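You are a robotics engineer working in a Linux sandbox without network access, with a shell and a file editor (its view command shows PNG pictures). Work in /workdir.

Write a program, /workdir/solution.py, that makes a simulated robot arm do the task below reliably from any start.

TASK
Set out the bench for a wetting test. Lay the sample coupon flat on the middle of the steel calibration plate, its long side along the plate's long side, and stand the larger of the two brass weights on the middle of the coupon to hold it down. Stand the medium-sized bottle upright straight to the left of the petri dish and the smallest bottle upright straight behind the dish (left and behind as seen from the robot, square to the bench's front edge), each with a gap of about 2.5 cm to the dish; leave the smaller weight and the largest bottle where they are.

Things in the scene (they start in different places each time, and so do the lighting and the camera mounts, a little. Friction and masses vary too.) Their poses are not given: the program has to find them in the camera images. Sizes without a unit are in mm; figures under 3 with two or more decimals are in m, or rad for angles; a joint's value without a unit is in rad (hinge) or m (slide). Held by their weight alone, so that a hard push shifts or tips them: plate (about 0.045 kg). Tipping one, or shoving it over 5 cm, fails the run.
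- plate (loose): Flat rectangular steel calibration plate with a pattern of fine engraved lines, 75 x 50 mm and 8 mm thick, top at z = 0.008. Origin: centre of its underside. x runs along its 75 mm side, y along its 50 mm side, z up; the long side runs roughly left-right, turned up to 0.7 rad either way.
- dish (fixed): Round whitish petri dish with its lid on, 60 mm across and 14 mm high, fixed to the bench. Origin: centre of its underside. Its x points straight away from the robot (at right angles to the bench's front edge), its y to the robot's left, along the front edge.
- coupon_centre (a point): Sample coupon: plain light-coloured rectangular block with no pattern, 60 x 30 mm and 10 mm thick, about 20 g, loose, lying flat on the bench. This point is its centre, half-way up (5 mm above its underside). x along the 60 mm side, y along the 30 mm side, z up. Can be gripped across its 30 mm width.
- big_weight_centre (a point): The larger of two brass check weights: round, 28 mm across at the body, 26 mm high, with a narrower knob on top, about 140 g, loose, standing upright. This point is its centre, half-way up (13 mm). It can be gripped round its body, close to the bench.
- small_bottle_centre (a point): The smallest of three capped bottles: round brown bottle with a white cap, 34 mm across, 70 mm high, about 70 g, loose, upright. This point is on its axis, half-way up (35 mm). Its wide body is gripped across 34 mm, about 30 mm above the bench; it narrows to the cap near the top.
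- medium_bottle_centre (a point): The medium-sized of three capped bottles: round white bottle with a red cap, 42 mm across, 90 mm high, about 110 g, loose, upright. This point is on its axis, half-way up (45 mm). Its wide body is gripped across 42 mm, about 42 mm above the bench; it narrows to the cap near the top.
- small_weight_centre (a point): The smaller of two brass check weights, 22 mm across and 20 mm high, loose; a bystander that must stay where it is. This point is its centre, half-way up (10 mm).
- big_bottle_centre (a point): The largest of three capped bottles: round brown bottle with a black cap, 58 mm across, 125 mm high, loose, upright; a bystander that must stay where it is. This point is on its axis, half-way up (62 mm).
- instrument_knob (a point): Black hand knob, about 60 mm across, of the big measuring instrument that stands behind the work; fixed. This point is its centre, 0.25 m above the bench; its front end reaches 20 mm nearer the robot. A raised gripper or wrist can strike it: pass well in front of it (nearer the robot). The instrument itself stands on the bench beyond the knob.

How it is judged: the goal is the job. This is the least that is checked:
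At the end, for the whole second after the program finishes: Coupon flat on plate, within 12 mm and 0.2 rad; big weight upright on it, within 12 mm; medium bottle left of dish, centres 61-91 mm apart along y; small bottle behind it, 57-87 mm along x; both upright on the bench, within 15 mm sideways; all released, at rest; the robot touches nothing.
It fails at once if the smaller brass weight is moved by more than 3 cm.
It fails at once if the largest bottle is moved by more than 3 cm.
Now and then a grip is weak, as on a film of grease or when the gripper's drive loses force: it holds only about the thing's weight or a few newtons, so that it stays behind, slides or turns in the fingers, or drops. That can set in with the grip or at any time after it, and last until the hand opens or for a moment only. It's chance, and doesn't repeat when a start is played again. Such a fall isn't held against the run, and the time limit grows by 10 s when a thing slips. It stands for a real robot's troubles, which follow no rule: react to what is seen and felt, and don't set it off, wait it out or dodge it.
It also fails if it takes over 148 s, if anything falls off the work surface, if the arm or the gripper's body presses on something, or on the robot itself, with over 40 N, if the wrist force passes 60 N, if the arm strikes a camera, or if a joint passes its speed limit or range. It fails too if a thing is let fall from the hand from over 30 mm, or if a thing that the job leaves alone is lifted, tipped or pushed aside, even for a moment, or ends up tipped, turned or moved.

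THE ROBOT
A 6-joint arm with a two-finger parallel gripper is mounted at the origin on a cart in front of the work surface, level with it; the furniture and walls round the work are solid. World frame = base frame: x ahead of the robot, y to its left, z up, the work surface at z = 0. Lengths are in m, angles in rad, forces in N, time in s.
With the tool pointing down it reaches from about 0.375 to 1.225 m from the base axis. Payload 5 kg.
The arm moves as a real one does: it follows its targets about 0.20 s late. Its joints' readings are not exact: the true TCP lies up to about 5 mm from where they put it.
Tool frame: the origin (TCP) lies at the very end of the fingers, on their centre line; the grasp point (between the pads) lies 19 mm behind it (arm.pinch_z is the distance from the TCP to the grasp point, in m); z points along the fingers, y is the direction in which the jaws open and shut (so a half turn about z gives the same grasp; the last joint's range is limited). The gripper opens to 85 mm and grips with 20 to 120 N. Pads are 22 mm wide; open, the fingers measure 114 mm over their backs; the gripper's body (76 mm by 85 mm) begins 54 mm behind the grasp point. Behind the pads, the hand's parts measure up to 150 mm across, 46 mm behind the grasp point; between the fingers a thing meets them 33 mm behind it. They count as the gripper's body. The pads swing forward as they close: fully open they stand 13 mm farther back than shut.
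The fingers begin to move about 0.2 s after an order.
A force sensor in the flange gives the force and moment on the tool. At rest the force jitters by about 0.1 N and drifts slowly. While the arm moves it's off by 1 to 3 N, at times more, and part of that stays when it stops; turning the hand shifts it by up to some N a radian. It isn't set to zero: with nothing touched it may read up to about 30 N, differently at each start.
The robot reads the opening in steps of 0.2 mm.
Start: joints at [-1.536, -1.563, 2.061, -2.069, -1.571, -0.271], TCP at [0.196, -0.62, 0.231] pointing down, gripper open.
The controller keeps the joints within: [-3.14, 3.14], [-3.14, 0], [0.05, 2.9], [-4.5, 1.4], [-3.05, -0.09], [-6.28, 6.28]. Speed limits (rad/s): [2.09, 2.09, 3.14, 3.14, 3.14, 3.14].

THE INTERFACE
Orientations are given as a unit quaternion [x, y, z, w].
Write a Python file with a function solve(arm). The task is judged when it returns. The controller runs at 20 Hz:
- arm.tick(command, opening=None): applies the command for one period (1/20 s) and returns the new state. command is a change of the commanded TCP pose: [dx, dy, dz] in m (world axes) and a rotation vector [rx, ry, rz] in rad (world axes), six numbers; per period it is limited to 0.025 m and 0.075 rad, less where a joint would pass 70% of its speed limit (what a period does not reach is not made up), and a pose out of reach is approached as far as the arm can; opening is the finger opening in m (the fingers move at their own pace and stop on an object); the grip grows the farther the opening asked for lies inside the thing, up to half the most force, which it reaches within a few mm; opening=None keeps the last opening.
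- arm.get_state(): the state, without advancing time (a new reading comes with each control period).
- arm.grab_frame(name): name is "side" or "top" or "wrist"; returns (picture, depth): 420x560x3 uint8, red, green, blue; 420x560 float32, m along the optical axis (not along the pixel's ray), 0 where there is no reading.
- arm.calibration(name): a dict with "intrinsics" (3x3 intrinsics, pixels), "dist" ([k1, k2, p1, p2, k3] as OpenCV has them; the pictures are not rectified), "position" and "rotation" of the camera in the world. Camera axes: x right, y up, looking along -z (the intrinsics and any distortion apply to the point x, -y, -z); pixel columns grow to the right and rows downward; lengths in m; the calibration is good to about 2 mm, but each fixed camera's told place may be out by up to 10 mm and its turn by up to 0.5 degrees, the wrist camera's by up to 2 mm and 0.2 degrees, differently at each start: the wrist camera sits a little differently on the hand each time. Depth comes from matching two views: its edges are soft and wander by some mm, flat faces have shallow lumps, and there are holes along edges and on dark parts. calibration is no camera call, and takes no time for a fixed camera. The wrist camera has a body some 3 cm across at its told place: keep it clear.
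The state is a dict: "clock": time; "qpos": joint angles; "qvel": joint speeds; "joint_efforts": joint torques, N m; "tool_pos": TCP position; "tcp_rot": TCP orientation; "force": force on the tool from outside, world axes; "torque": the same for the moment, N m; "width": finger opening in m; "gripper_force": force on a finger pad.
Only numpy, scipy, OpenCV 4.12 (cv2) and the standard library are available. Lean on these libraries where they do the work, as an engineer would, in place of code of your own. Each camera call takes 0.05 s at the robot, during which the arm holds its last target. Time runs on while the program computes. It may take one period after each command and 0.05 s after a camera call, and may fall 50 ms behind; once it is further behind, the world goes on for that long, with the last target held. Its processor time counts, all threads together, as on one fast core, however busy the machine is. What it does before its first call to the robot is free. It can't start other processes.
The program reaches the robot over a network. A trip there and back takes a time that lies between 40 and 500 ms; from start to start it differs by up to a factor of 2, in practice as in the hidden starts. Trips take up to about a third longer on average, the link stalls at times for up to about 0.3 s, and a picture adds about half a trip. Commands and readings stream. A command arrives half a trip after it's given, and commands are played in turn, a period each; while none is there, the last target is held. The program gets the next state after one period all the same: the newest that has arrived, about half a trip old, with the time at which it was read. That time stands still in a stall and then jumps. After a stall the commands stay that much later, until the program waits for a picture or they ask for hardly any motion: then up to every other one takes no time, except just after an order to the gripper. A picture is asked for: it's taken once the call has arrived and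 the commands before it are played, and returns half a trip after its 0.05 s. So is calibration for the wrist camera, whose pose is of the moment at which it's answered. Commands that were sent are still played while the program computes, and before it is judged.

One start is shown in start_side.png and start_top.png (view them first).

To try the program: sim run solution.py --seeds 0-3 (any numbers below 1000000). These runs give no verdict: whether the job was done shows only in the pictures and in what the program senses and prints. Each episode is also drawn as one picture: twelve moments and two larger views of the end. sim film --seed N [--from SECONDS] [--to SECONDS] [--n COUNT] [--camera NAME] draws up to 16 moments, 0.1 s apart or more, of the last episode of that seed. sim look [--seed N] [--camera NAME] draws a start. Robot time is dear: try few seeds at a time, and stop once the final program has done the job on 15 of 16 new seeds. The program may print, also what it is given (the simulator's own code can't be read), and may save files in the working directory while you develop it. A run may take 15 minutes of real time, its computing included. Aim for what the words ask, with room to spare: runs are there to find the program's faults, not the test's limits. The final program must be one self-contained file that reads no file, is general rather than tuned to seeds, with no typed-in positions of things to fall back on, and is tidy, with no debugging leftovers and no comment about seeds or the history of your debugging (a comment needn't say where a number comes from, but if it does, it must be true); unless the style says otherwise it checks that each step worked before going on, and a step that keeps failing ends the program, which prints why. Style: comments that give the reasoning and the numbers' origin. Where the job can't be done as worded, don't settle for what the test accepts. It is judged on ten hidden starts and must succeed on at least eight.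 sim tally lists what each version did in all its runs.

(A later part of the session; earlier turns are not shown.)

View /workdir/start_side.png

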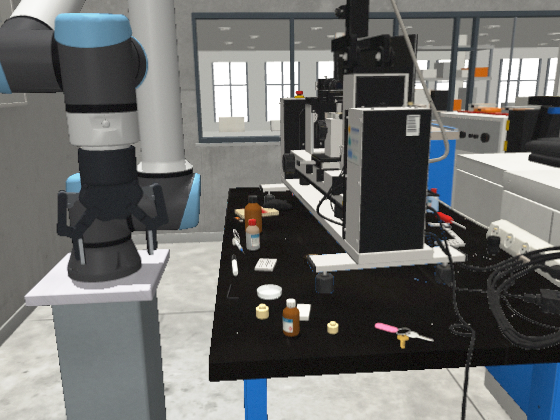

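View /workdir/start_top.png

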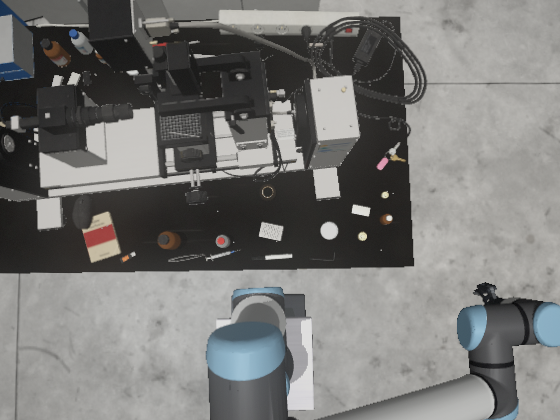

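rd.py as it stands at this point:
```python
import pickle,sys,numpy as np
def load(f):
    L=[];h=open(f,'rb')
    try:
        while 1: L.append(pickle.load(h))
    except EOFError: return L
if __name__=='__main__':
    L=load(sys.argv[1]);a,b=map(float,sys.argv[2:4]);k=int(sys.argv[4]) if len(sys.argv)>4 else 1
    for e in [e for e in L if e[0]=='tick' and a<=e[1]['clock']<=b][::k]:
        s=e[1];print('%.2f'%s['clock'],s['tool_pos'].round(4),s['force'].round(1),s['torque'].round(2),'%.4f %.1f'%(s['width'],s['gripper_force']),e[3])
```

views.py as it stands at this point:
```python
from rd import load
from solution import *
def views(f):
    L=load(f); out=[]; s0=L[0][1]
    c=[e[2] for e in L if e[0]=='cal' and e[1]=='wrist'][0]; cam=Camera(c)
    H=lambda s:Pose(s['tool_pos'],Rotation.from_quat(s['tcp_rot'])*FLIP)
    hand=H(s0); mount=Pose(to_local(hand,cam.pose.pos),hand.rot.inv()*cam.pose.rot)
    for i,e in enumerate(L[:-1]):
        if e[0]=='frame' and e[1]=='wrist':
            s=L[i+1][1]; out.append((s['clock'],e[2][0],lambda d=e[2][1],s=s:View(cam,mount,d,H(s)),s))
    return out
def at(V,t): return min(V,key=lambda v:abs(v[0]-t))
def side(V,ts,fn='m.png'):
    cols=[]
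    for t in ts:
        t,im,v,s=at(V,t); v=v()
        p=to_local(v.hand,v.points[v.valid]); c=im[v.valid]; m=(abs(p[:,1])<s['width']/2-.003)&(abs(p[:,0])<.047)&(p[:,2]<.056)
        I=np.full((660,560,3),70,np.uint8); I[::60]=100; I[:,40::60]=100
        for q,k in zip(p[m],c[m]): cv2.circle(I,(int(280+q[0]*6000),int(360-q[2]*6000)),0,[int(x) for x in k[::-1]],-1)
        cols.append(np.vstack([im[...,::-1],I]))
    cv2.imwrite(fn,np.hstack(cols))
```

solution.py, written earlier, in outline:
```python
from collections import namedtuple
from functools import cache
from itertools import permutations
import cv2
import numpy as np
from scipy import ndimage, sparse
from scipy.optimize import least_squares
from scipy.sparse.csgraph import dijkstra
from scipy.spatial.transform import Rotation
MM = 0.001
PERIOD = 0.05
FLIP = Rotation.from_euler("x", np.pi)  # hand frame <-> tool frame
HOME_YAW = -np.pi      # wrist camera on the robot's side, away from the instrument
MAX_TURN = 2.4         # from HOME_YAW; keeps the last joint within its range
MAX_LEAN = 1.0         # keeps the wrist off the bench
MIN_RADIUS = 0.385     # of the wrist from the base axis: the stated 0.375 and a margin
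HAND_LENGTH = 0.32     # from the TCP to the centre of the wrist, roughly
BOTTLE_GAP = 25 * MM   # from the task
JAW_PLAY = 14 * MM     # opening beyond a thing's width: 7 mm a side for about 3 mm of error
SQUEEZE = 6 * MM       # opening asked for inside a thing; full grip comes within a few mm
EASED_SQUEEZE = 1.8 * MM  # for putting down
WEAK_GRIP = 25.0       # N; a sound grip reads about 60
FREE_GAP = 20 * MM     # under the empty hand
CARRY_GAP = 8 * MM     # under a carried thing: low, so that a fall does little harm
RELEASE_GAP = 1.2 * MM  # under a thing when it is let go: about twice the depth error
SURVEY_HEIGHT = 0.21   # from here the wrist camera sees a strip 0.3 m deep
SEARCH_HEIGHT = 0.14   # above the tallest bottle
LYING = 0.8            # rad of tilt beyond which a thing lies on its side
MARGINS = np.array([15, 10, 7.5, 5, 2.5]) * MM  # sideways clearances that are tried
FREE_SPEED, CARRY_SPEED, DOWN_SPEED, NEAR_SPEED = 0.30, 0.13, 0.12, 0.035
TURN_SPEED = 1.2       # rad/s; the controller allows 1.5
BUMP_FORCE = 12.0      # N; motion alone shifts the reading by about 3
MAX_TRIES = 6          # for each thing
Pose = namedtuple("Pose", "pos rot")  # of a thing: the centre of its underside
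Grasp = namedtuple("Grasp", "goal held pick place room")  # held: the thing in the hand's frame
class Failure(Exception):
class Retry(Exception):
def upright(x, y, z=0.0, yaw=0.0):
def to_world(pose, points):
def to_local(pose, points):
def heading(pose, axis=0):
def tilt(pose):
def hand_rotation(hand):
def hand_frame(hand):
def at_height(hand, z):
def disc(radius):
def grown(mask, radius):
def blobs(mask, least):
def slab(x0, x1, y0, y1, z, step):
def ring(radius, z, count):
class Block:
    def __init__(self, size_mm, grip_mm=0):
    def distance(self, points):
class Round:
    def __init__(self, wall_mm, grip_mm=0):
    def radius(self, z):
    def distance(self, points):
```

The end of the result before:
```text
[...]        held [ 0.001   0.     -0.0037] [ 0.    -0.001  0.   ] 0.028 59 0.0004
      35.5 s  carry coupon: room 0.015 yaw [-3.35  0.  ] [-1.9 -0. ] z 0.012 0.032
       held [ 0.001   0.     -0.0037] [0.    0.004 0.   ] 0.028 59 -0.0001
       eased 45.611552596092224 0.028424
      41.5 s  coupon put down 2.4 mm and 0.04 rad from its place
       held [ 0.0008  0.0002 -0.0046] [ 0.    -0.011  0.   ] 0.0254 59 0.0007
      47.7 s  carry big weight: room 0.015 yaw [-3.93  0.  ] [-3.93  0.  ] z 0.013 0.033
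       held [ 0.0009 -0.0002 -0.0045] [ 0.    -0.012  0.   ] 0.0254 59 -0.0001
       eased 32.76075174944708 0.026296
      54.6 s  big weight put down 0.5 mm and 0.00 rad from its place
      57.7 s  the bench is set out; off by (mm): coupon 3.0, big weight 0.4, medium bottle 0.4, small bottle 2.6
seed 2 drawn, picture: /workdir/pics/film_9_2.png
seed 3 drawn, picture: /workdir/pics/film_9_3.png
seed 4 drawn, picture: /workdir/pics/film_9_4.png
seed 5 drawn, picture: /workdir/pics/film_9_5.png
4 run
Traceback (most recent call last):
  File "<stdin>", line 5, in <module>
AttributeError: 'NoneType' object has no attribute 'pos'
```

```bash
cd /workdir; python3 rd.py d/r_16686.pkl 51.6 55.6; sim film --seed 2 --from 52 --to 55.5 --n 8 --camera side; cat > replay.py <<'E'
from rd import load
import solution
from solution import *
class Replay:
    "feeds recorded pictures to the survey, ideal motion"
    def __init__(s,f):
        s.L=load(f); s.st=dict(s.L[0][1]); s.fr={n:[e[2] for e in s.L if e[0]=='frame' and e[1]==n] for n in ('top','wrist')}
    def get_state(s): return s.st
    def calibration(s,n): return [e[2] for e in s.L if e[0]=='cal' and e[1]==n][0]
    def grab_frame(s,n): return s.fr[n].pop(0)
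    def tick(s,c,o=None):
        s.st=dict(s.st); s.st['tool_pos']=s.st['tool_pos']+c[:3]; s.st['tcp_rot']=(Rotation.from_rotvec(c[3:])*Rotation.from_quat(s.st['tcp_rot'])).as_quat(); return s.st
def job(f):
    j=Job(Replay(f)); j.say=lambda t:0; j.survey(); return j
def draw(g,k=4):
    h=g.heights[40:240,130:520]; c=cv2.applyColorMap((np.sqrt(np.clip(h/.3,0,1))*255).astype(np.uint8),cv2.COLORMAP_TURBO)
    return cv2.resize(c[::-1,::-1],None,fx=k,fy=k,interpolation=0)
E
python3 - <<'E'
from replay import *
j=job('d/r_16686.pkl');print(j.edges,np.round(j.stations,2))
cv2.imwrite('m.png',np.vstack([draw(j.ground()),draw(job('d/r_14634.pkl').ground())]))
H=j.fixed.heights
for y in (-.26,-.24,-.22,-.2,-.18,.16,.18):
    c=int(round((y+.85)/.0025)); print(y,[(round(.15+r*.0025,3),round(float(H[r,c]),3)) for r in range(130,170,3)])
E
```

View /workdir/m.png

```text
51.62 [ 0.4953 -0.2517  0.0442] [ -4.   -4.3 -13.9] [-0.17  0.03  0.03] 0.0315 59.4 None
51.67 [ 0.4973 -0.2474  0.0475] [ -3.   -4.3 -14. ] [-0.16  0.    0.04] 0.0315 59.4 None
51.73 [ 0.4994 -0.2433  0.0504] [ -3.1  -3.9 -13. ] [-0.14 -0.01  0.04] 0.0315 59.4 None
51.77 [ 0.5015 -0.2395  0.0526] [ -2.8  -3.  -13.1] [-0.13 -0.03  0.05] 0.0315 59.4 None
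51.83 [ 0.5034 -0.2361  0.0542] [ -2.1  -2.1 -14.8] [-0.1  -0.04  0.07] 0.0315 59.4 None
51.88 [ 0.505  -0.2334  0.0551] [ -2.9  -2.3 -13.5] [-0.11 -0.05  0.04] 0.0315 59.4 None
51.92 [ 0.5062 -0.2314  0.0558] [ -2.4  -3.4 -13.3] [-0.11 -0.04  0.02] 0.0315 59.4 None
51.98 [ 0.507  -0.23    0.0562] [ -2.4  -3.3 -12.8] [-0.1  -0.04  0.05] 0.0315 59.4 None
52.02 [ 0.5075 -0.2292  0.0562] [ -2.1  -3.6 -13.6] [-0.12 -0.03  0.02] 0.0315 59.4 None
52.08 [ 0.5079 -0.2286  0.0558] [ -1.2  -3.6 -13.3] [-0.14 -0.01  0.02] 0.0315 59.4 None
52.12 [ 0.5081 -0.2282  0.0549] [ -0.9  -3.8 -13.1] [-0.15 -0.01  0.03] 0.0315 59.4 None
52.17 [ 0.5082 -0.228   0.0535] [ -1.6  -2.8 -13. ] [-0.16  0.01  0.01] 0.0315 59.4 None
52.23 [ 0.5083 -0.228   0.0516] [ -2.3  -3.3 -13.8] [-0.18 -0.01  0.03] 0.0315 59.4 None
52.27 [ 0.5084 -0.2279  0.0493] [ -1.9  -3.7 -14.5] [-0.18 -0.02  0.03] 0.0315 59.4 None
52.33 [ 0.5084 -0.2278  0.0468] [ -3.7  -4.3 -14.3] [-0.16 -0.02  0.04] 0.0315 59.4 None
52.38 [ 0.5084 -0.2278  0.0441] [ -2.2  -3.7 -14.6] [-0.17 -0.02  0.03] 0.0315 59.4 None
52.42 [ 0.5084 -0.2277  0.0415] [ -2.8  -3.7 -15.4] [-0.17 -0.01  0.03] 0.0315 59.4 None
52.48 [ 0.5084 -0.2277  0.0391] [ -3.3  -3.5 -13.6] [-0.17 -0.02  0.03] 0.0315 59.4 None
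52.52 [ 0.5083 -0.2277  0.037 ] [ -1.9  -3.9 -13.8] [-0.17 -0.01  0.02] 0.0315 59.4 None
52.58 [ 0.5083 -0.2276  0.0354] [ -3.2  -3.1 -14.3] [-0.16 -0.    0.02] 0.0315 59.4 None
52.62 [ 0.5083 -0.2276  0.0342] [ -2.6  -3.8 -14.5] [-0.18 -0.    0.01] 0.0315 59.4 None
52.67 [ 0.5083 -0.2276  0.0335] [ -2.7  -3.9 -14.1] [-0.18  0.    0.05] 0.0315 59.4 None
52.73 [ 0.5083 -0.2276  0.0329] [ -2.9  -4.4 -14. ] [-0.17 -0.01  0.04] 0.0315 59.4 None
52.98 [ 0.5083 -0.2276  0.0322] [ -2.6  -4.5 -13.8] [-0.16 -0.01  0.04] 0.0327 12.2 None
53.03 [ 0.5084 -0.2277  0.0322] [ -2.7  -4.5 -14. ] [-0.17 -0.02  0.03] 0.0327 9.9 None
53.08 [ 0.5084 -0.2277  0.0322] [ -2.7  -4.2 -14.1] [-0.18  0.    0.03] 0.0328 9.6 None
53.13 [ 0.5083 -0.2276  0.0321] [ -2.7  -4.1 -13.5] [-0.14 -0.02  0.03] 0.0328 9.2 None
53.18 [ 0.5084 -0.2277  0.0322] [ -2.9  -4.1 -14. ] [-0.16 -0.01  0.03] 0.0328 8.6 None
53.23 [ 0.5084 -0.2277  0.0321] [ -3.1  -4.2 -13.6] [-0.16 -0.01  0.03] 0.0327 7.1 None
53.28 [ 0.5084 -0.2277  0.0322] [ -2.9  -4.4 -13.7] [-0.16 -0.03  0.05] 0.0327 5.7 None
53.33 [ 0.5084 -0.2277  0.0321] [ -2.9  -4.4 -13.5] [-0.18 -0.03  0.04] 0.0327 6.2 0.0322
53.38 [ 0.5084 -0.2277  0.0322] [ -2.9  -3.7 -13.7] [-0.16 -0.03  0.04] 0.0325 8.9 0.0322
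53.43 [ 0.5084 -0.2277  0.0321] [ -3.   -4.4 -13.9] [-0.16 -0.03  0.05] 0.0325 9.5 0.0322
53.48 [ 0.5085 -0.2278  0.0322] [ -2.8  -4.1 -13.8] [-0.14 -0.01  0.03] 0.0325 9.6 0.0322
53.53 [ 0.5085 -0.2278  0.0322] [ -2.7  -4.  -13.9] [-0.15 -0.03  0.04] 0.0325 9.6 0.0322
53.58 [ 0.5085 -0.2278  0.0322] [ -2.8  -3.8 -13.8] [-0.15 -0.02  0.04] 0.0325 9.6 None
53.63 [ 0.5085 -0.2278  0.0322] [ -3.2  -3.8 -13.7] [-0.14  0.    0.03] 0.0322 18.5 None
53.68 [ 0.5085 -0.2278  0.0322] [ -2.9  -3.8 -13.6] [-0.16  0.    0.02] 0.0322 17.0 None
53.73 [ 0.5085 -0.2278  0.0322] [ -2.7  -3.7 -13.4] [-0.15 -0.01  0.05] 0.0322 17.0 None
53.78 [ 0.5085 -0.2279  0.0322] [ -2.9  -3.5 -13.4] [-0.14 -0.03  0.05] 0.0322 17.0 None
53.83 [ 0.5085 -0.2278  0.0321] [ -2.8  -3.  -12.1] [-0.03 -0.06  0.03] 0.0322 17.1 None
53.88 [ 0.5086 -0.2279  0.0319] [-1.9 -3.  -9.2] [ 0.1  -0.15  0.04] 0.0322 17.3 None
53.93 [ 0.5088 -0.228   0.0318] [-1.8 -2.4 -5.5] [ 0.31 -0.26  0.02] 0.0322 17.5 None
53.98 [ 0.509  -0.2281  0.0316] [-1.1 -1.5  0.4] [ 0.61 -0.4   0.02] 0.0322 17.9 None
54.03 [ 0.5093 -0.2283  0.0312] [-0.5 -0.9  5.4] [ 0.64 -0.59  0.02] 0.0322 18.3 None
54.08 [ 0.5096 -0.2286  0.0308] [ 0.2  1.  11. ] [ 1.27 -0.81  0.02] 0.0322 18.9 None
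54.13 [ 0.5099 -0.2287  0.0304] [-2.1 -0.2 16.2] [ 1.13 -0.11  0.02] 0.0322 19.4 None
54.18 [ 0.51   -0.2288  0.03  ] [-3.8  3.8 22.3] [2.08 0.25 0.01] 0.0322 20.2 None
54.23 [ 0.51   -0.2289  0.0299] [-4.1  1.9 19.8] [1.42 0.35 0.01] 0.0322 20.2 None
54.28 [ 0.51   -0.2289  0.03  ] [-1.5 -0.2 10.9] [ 0.78 -0.34  0.02] 0.0322 19.4 None
54.33 [ 0.5097 -0.2288  0.0302] [-0.7 -5.  -2.2] [-0.4  -0.59  0.06] 0.0322 18.5 None
54.38 [ 0.5093 -0.2285  0.0303] [-2.  -4.9 -9.2] [-0.43 -0.22  0.05] 0.0322 17.9 None
54.43 [ 0.5089 -0.2282  0.0304] [ -1.8  -4.  -14.2] [-0.16  0.    0.04] 0.0322 17.4 0.0322
54.48 [ 0.5086 -0.2279  0.0307] [ -2.2  -4.1 -14.2] [-0.16  0.02  0.02] 0.0322 17.4 0.0322
54.53 [ 0.5085 -0.2278  0.0311] [ -2.6  -4.1 -14.3] [-0.17 -0.    0.04] 0.0322 17.4 0.0322
54.58 [ 0.5085 -0.2278  0.0314] [ -2.6  -4.4 -13.8] [-0.15 -0.01  0.04] 0.0322 17.4 0.0322
54.63 [ 0.5085 -0.2278  0.0317] [ -1.7  -4.  -13.9] [-0.15 -0.01  0.02] 0.0322 17.4 0.0322
54.68 [ 0.5085 -0.2279  0.0319] [ -2.1  -4.3 -14. ] [-0.17 -0.01  0.03] 0.0322 17.4 None
54.73 [ 0.5085 -0.2278  0.032 ] [ -2.2  -4.1 -14. ] [-0.18 -0.02  0.04] 0.0322 17.4 None
54.78 [ 0.5085 -0.2278  0.032 ] [ -2.7  -4.1 -14.2] [-0.16 -0.01  0.03] 0.0322 17.4 None
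54.83 [ 0.5085 -0.2278  0.0321] [ -2.8  -4.2 -14.2] [-0.16 -0.01  0.03] 0.0322 17.4 None
54.88 [ 0.5085 -0.2278  0.0321] [ -2.9  -4.2 -14. ] [-0.17 -0.    0.03] 0.0322 17.4 None
54.93 [ 0.5085 -0.2278  0.032 ] [ -3.2  -4.2 -13.9] [-0.17 -0.01  0.03] 0.0322 17.4 None
54.98 [ 0.5085 -0.2278  0.032 ] [ -3.1  -4.2 -13.9] [-0.16 -0.02  0.03] 0.0322 17.4 None
55.03 [ 0.5085 -0.2278  0.0318] [ -3.   -4.5 -14.4] [-0.17  0.    0.04] 0.0322 17.4 0.048
55.08 [ 0.5085 -0.2278  0.0316] [ -3.   -4.4 -14.3] [-0.16 -0.01  0.04] 0.0322 17.4 0.048
55.13 [ 0.5085 -0.2278  0.0315] [ -2.7  -4.2 -13.8] [-0.16 -0.    0.04] 0.0322 17.4 0.048
55.18 [ 0.5085 -0.2278  0.0313] [ -2.7  -4.1 -13. ] [-0.15 -0.01  0.03] 0.0322 17.4 0.048
55.23 [ 0.5085 -0.2278  0.0312] [ -2.8  -4.3 -13.9] [-0.15 -0.02  0.03] 0.0322 17.4 0.048
55.28 [ 0.5084 -0.2278  0.0311] [ -3.2  -3.7 -13.6] [-0.17 -0.01  0.04] 0.0322 17.4 0.048
55.33 [ 0.5085 -0.2278  0.031 ] [ -3.2  -3.9 -12.7] [-0.16 -0.01  0.04] 0.0382 0.0 0.048
55.38 [ 0.5085 -0.2278  0.0311] [ -2.9  -3.9 -13. ] [-0.17 -0.    0.03] 0.0456 0.0 0.048
55.43 [ 0.5085 -0.2278  0.031 ] [ -3.   -3.8 -12.8] [-0.16 -0.04  0.02] 0.0479 0.0 0.048
55.48 [ 0.5085 -0.2278  0.0311] [ -2.6  -3.6 -13.1] [-0.16 -0.01  0.05] 0.0480 0.0 None
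55.53 [ 0.5085 -0.2278  0.031 ] [ -2.6  -3.9 -12.9] [-0.17 -0.02  0.05] 0.0480 0.0 None
55.58 [ 0.5085 -0.2278  0.031 ] [ -2.6  -3.6 -12.5] [-0.17 -0.02  0.02] 0.0480 0.0 None
picture: /workdir/pics/part_0_2.png
[ 0.32632387 -0.49512213] [[ 0.52 -0.41  0.21 -3.14  0.  ]
 [ 0.52 -0.24  0.21 -3.14  0.  ]
 [ 0.52 -0.07  0.21 -3.14  0.  ]
 [ 0.46  0.1   0.21 -3.14  0.  ]
 [ 0.46  0.27  0.21 -3.14  0.  ]]
-0.26 [(0.475, 0.0), (0.483, 0.0), (0.49, 0.0), (0.498, 0.0), (0.505, 0.0), (0.512, 0.0), (0.52, 0.0), (0.527, 0.0), (0.535, 0.0), (0.542, 0.08), (0.55, 0.072), (0.557, 0.053), (0.565, 0.055), (0.573, 0.055)]
-0.24 [(0.475, 0.0), (0.483, 0.0), (0.49, 0.0), (0.498, 0.0), (0.505, 0.0), (0.512, 0.0), (0.52, 0.0), (0.527, 0.0), (0.535, 0.0), (0.542, 0.081), (0.55, 0.084), (0.557, 0.086), (0.565, 0.087), (0.573, 0.086)]
-0.22 [(0.475, 0.0), (0.483, 0.0), (0.49, 0.0), (0.498, 0.0), (0.505, 0.0), (0.512, 0.0), (0.52, 0.0), (0.527, 0.0), (0.535, 0.0), (0.542, 0.081), (0.55, 0.087), (0.557, 0.087), (0.565, 0.088), (0.573, 0.088)]
-0.2 [(0.475, 0.0), (0.483, 0.0), (0.49, 0.0), (0.498, 0.0), (0.505, 0.0), (0.512, 0.0), (0.52, 0.0), (0.527, 0.0), (0.535, 0.079), (0.542, 0.081), (0.55, 0.088), (0.557, 0.09), (0.565, 0.09), (0.573, 0.089)]
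-0.18 [(0.475, 0.0), (0.483, 0.0), (0.49, 0.0), (0.498, 0.0), (0.505, 0.0), (0.512, 0.0), (0.52, 0.0), (0.527, 0.0), (0.535, 0.08), (0.542, 0.079), (0.55, 0.079), (0.557, 0.079), (0.565, 0.079), (0.573, 0.079)]
0.16 [(0.475, 0.0), (0.483, 0.0), (0.49, 0.0), (0.498, 0.0), (0.505, 0.0), (0.512, 0.0), (0.52, 0.285), (0.527, 0.288), (0.535, 0.288), (0.542, 0.27), (0.55, 0.239), (0.557, 0.0), (0.565, 0.0), (0.573, 0.0)]
0.18 [(0.475, 0.0), (0.483, 0.0), (0.49, 0.0), (0.498, 0.0), (0.505, 0.0), (0.512, 0.0), (0.52, 0.289), (0.527, 0.29), (0.535, 0.287), (0.542, 0.242), (0.55, 0.046), (0.557, 0.046), (0.565, 0.224), (0.573, 0.123)]
```

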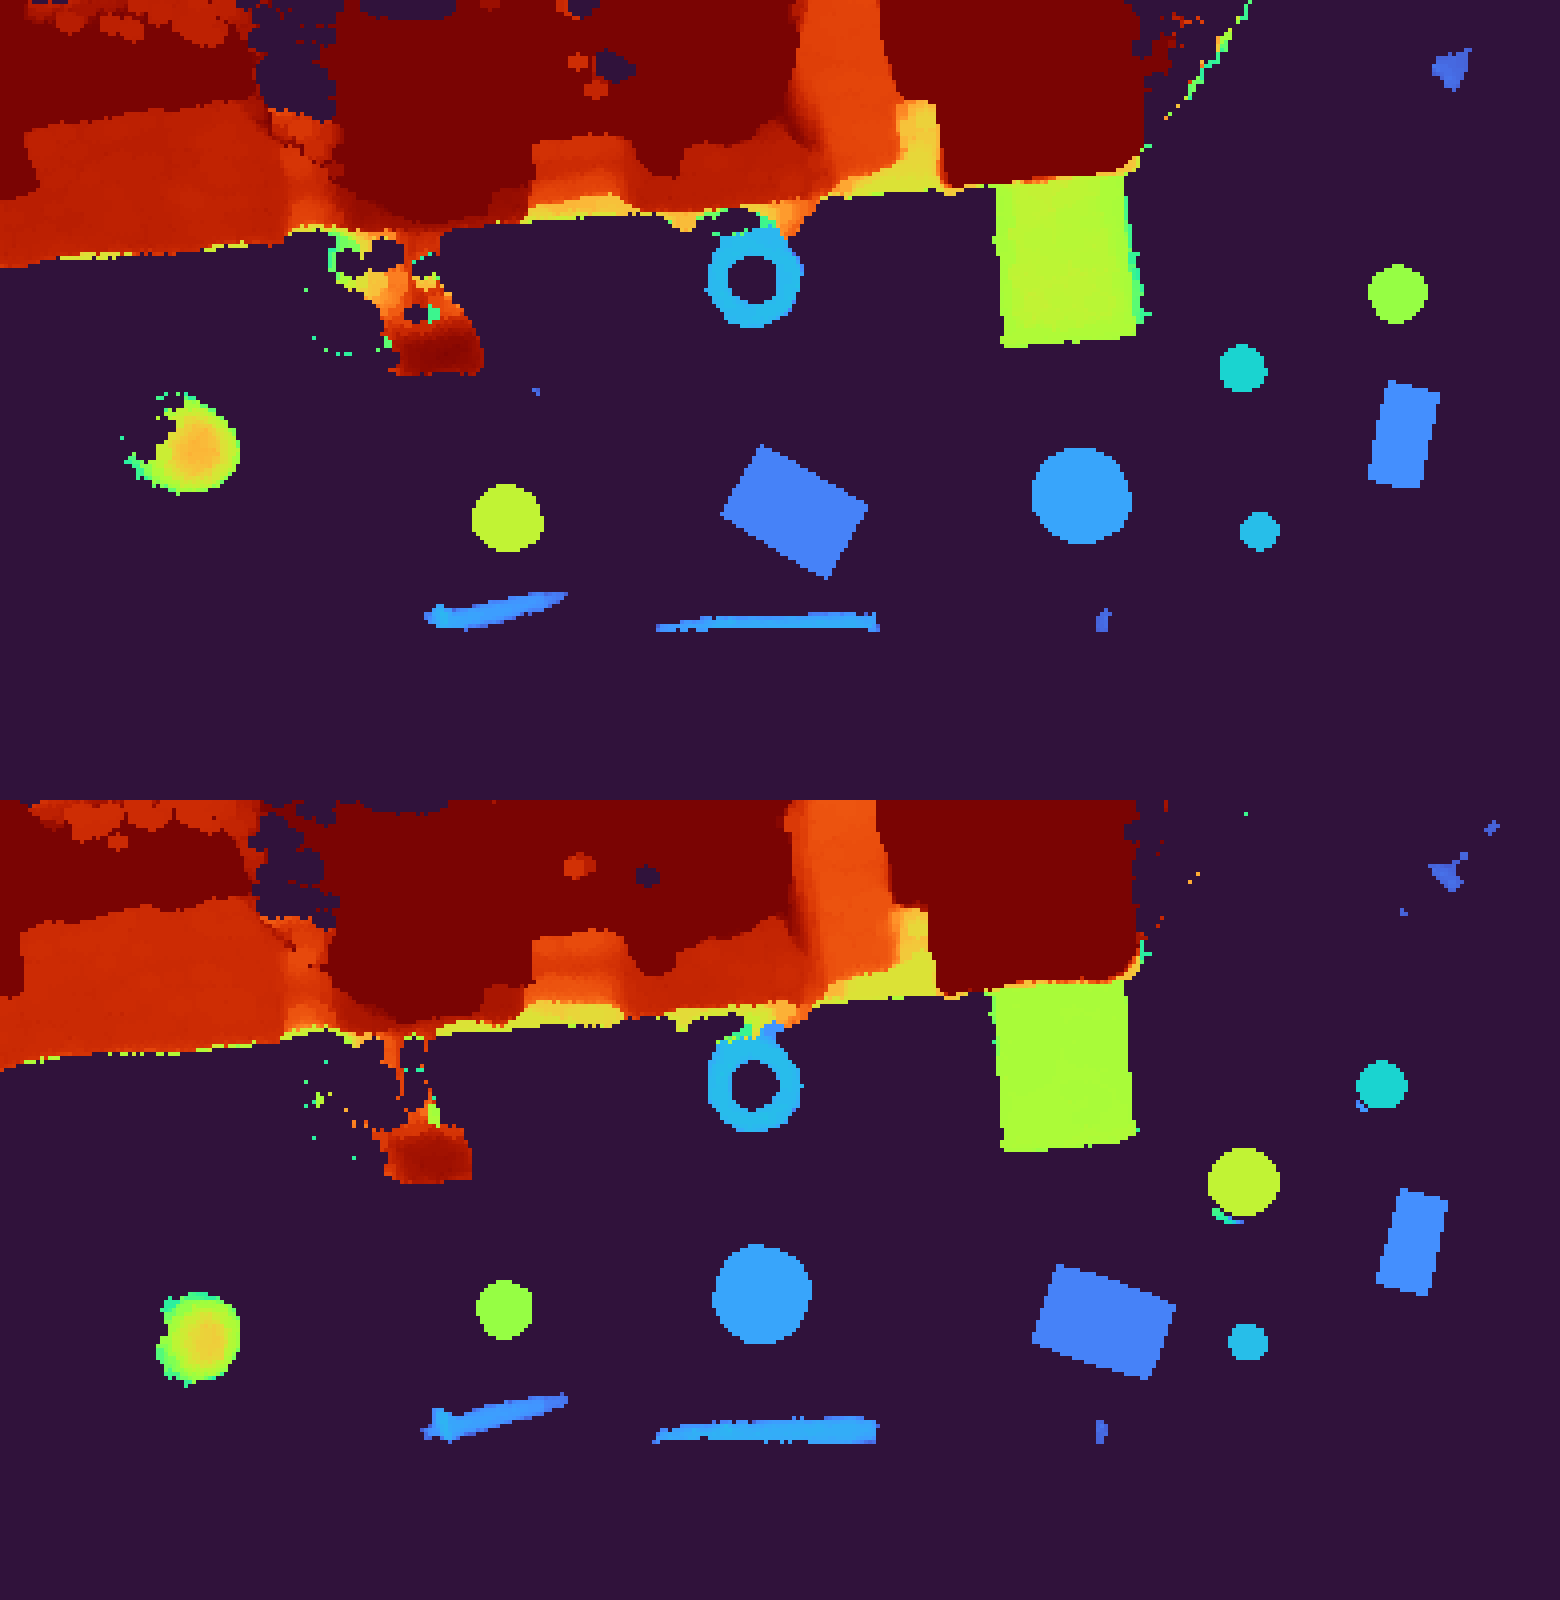

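```bash
cd /workdir; python3 - <<'E'
from views import *
import glob
V=views('d/r_16686.pkl')
t,im,v,s=at(V,59);v=v();p=to_local(v.hand,v.points[v.valid&v.own]);print(s['width'])
for h in range(0,85,5):
    q=p[(p[:,2]>h/1e3)&(p[:,2]<(h+5)/1e3)]
    if len(q)>20: print(h,np.percentile(q[:,0],98).round(4),np.percentile(abs(q[:,1]),[1,99]).round(4))
P=np.vstack([(lambda w:w.points[w.clear])(x[2]()) for x in V[:4]+V[-3:]])
for y in np.arange(-.27,-.17,.01):
    q=P[(abs(P[:,1]-y)<.005)&(P[:,0]>.529-.002*0)&(P[:,0]<.6)]
    print(round(y,2),[round(float(np.percentile(q[m][:,0],3)),4) if (m:=(q[:,2]>a)&(q[:,2]<b)).sum()>8 else None for a,b in((.006,.03),(.03,.055),(.055,.075),(.075,.09))])
for f in sorted(glob.glob('d/r_*')):
    V=views(f); ims=[]
    for t,im,v,s in V:
        if s['width']>.04 and s['gripper_force']==0:
            w=v(); r=find_upright(w,SHAPES['plate'])
            if r: print(f,round(t,1),(r.pos[:2]*1e3).round(1),round(heading(r)%np.pi,3),s['tool_pos'].round(2))
E
```

View /workdir/pics/film_9_4.png

```text
0.048032000000000005
5 0.0097 [0.0235 0.0368]
10 0.0093 [0.0239 0.0378]
15 0.0089 [0.0236 0.0394]
20 0.009 [0.0238 0.0395]
25 0.0092 [0.0238 0.0378]
30 0.0089 [0.0237 0.0372]
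35 0.0089 [0.0237 0.0351]
40 0.0102 [0.0243 0.0425]
45 0.0115 [0.0251 0.0536]
50 0.0111 [0.0244 0.0558]
55 0.0103 [0.0236 0.0562]
60 0.0122 [0.0211 0.0589]
65 0.015 [0.01   0.0607]
70 0.015 [0.0024 0.061 ]
75 0.015 [0.0008 0.061 ]
80 0.0153 [0.0134 0.0267]
-0.27 [None, None, None, None]
-0.26 [None, None, 0.5387, 0.5393]
-0.25 [None, None, 0.5383, 0.5391]
-0.24 [0.5605, None, 0.5372, 0.5387]
-0.23 [0.5517, 0.5504, 0.5355, 0.5375]
-0.22 [0.5491, 0.5476, 0.535, 0.5368]
-0.21 [0.5496, 0.5472, 0.534, 0.5362]
-0.2 [0.5545, None, 0.534, 0.5354]
-0.19 [0.5696, None, 0.5334, 0.5345]
-0.18 [None, None, 0.5334, 0.5342]
d/r_05680.pkl 3.2 [ 424.  -239.9] 1.656 [ 0.51 -0.41  0.21]
d/r_05680.pkl 4.7 [ 421.8 -239.6] 1.651 [ 0.51 -0.24  0.21]
d/r_05680.pkl 6.0 [ 421.9 -239.7] 1.637 [ 0.51 -0.07  0.21]
d/r_14242.pkl 3.3 [ 429.8 -241.9] 2.126 [ 0.5  -0.39  0.21]
d/r_14242.pkl 4.7 [ 428.6 -241.8] 2.131 [ 0.5  -0.22  0.21]
d/r_14242.pkl 6.1 [ 427.1 -240.7] 2.121 [ 0.5  -0.05  0.21]
d/r_14242.pkl 17.3 [ 425.3 -243. ] 2.132 [ 0.43 -0.24  0.1 ]
d/r_14634.pkl 3.2 [ 421.7 -241.1] 1.239 [ 0.51 -0.41  0.21]
d/r_14634.pkl 4.6 [ 419.4 -241. ] 1.276 [ 0.51 -0.24  0.21]
d/r_14634.pkl 6.0 [ 419.4 -240.8] 1.258 [ 0.51 -0.07  0.21]
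d/r_14634.pkl 18.7 [ 420.7 -241.3] 1.27 [ 0.51 -0.33  0.13]
d/r_14634.pkl 41.5 [ 419.2 -241.7] 1.279 [ 0.42 -0.24  0.1 ]
d/r_15850.pkl 4.8 [444.  -38.1] 1.001 [ 0.5  -0.23  0.21]
d/r_15850.pkl 5.2 [444. -42.] 1.008 [ 0.5  -0.23  0.21]
d/r_15850.pkl 6.5 [444.3 -41. ] 1.004 [ 0.5  -0.06  0.21]
d/r_15850.pkl 8.8 [443.1 -42.3] 0.986 [0.42 0.14 0.1 ]
d/r_15850.pkl 18.5 [443.  -41.1] 1.009 [ 0.44 -0.04  0.1 ]
d/r_16686.pkl 4.9 [428.9 -48.1] 1.034 [ 0.52 -0.24  0.21]
d/r_16686.pkl 6.3 [428.7 -48.9] 1.014 [ 0.52 -0.07  0.21]
d/r_16686.pkl 20.2 [427. -48.] 1.009 [ 0.43 -0.05  0.1 ]
d/r_16686.pkl 32.4 [428.6 -49.5] 1.015 [ 0.43 -0.05  0.1 ]
d/r_16686.pkl 56.7 [428.8 -49.9] 1.015 [ 0.51 -0.23  0.14]
```

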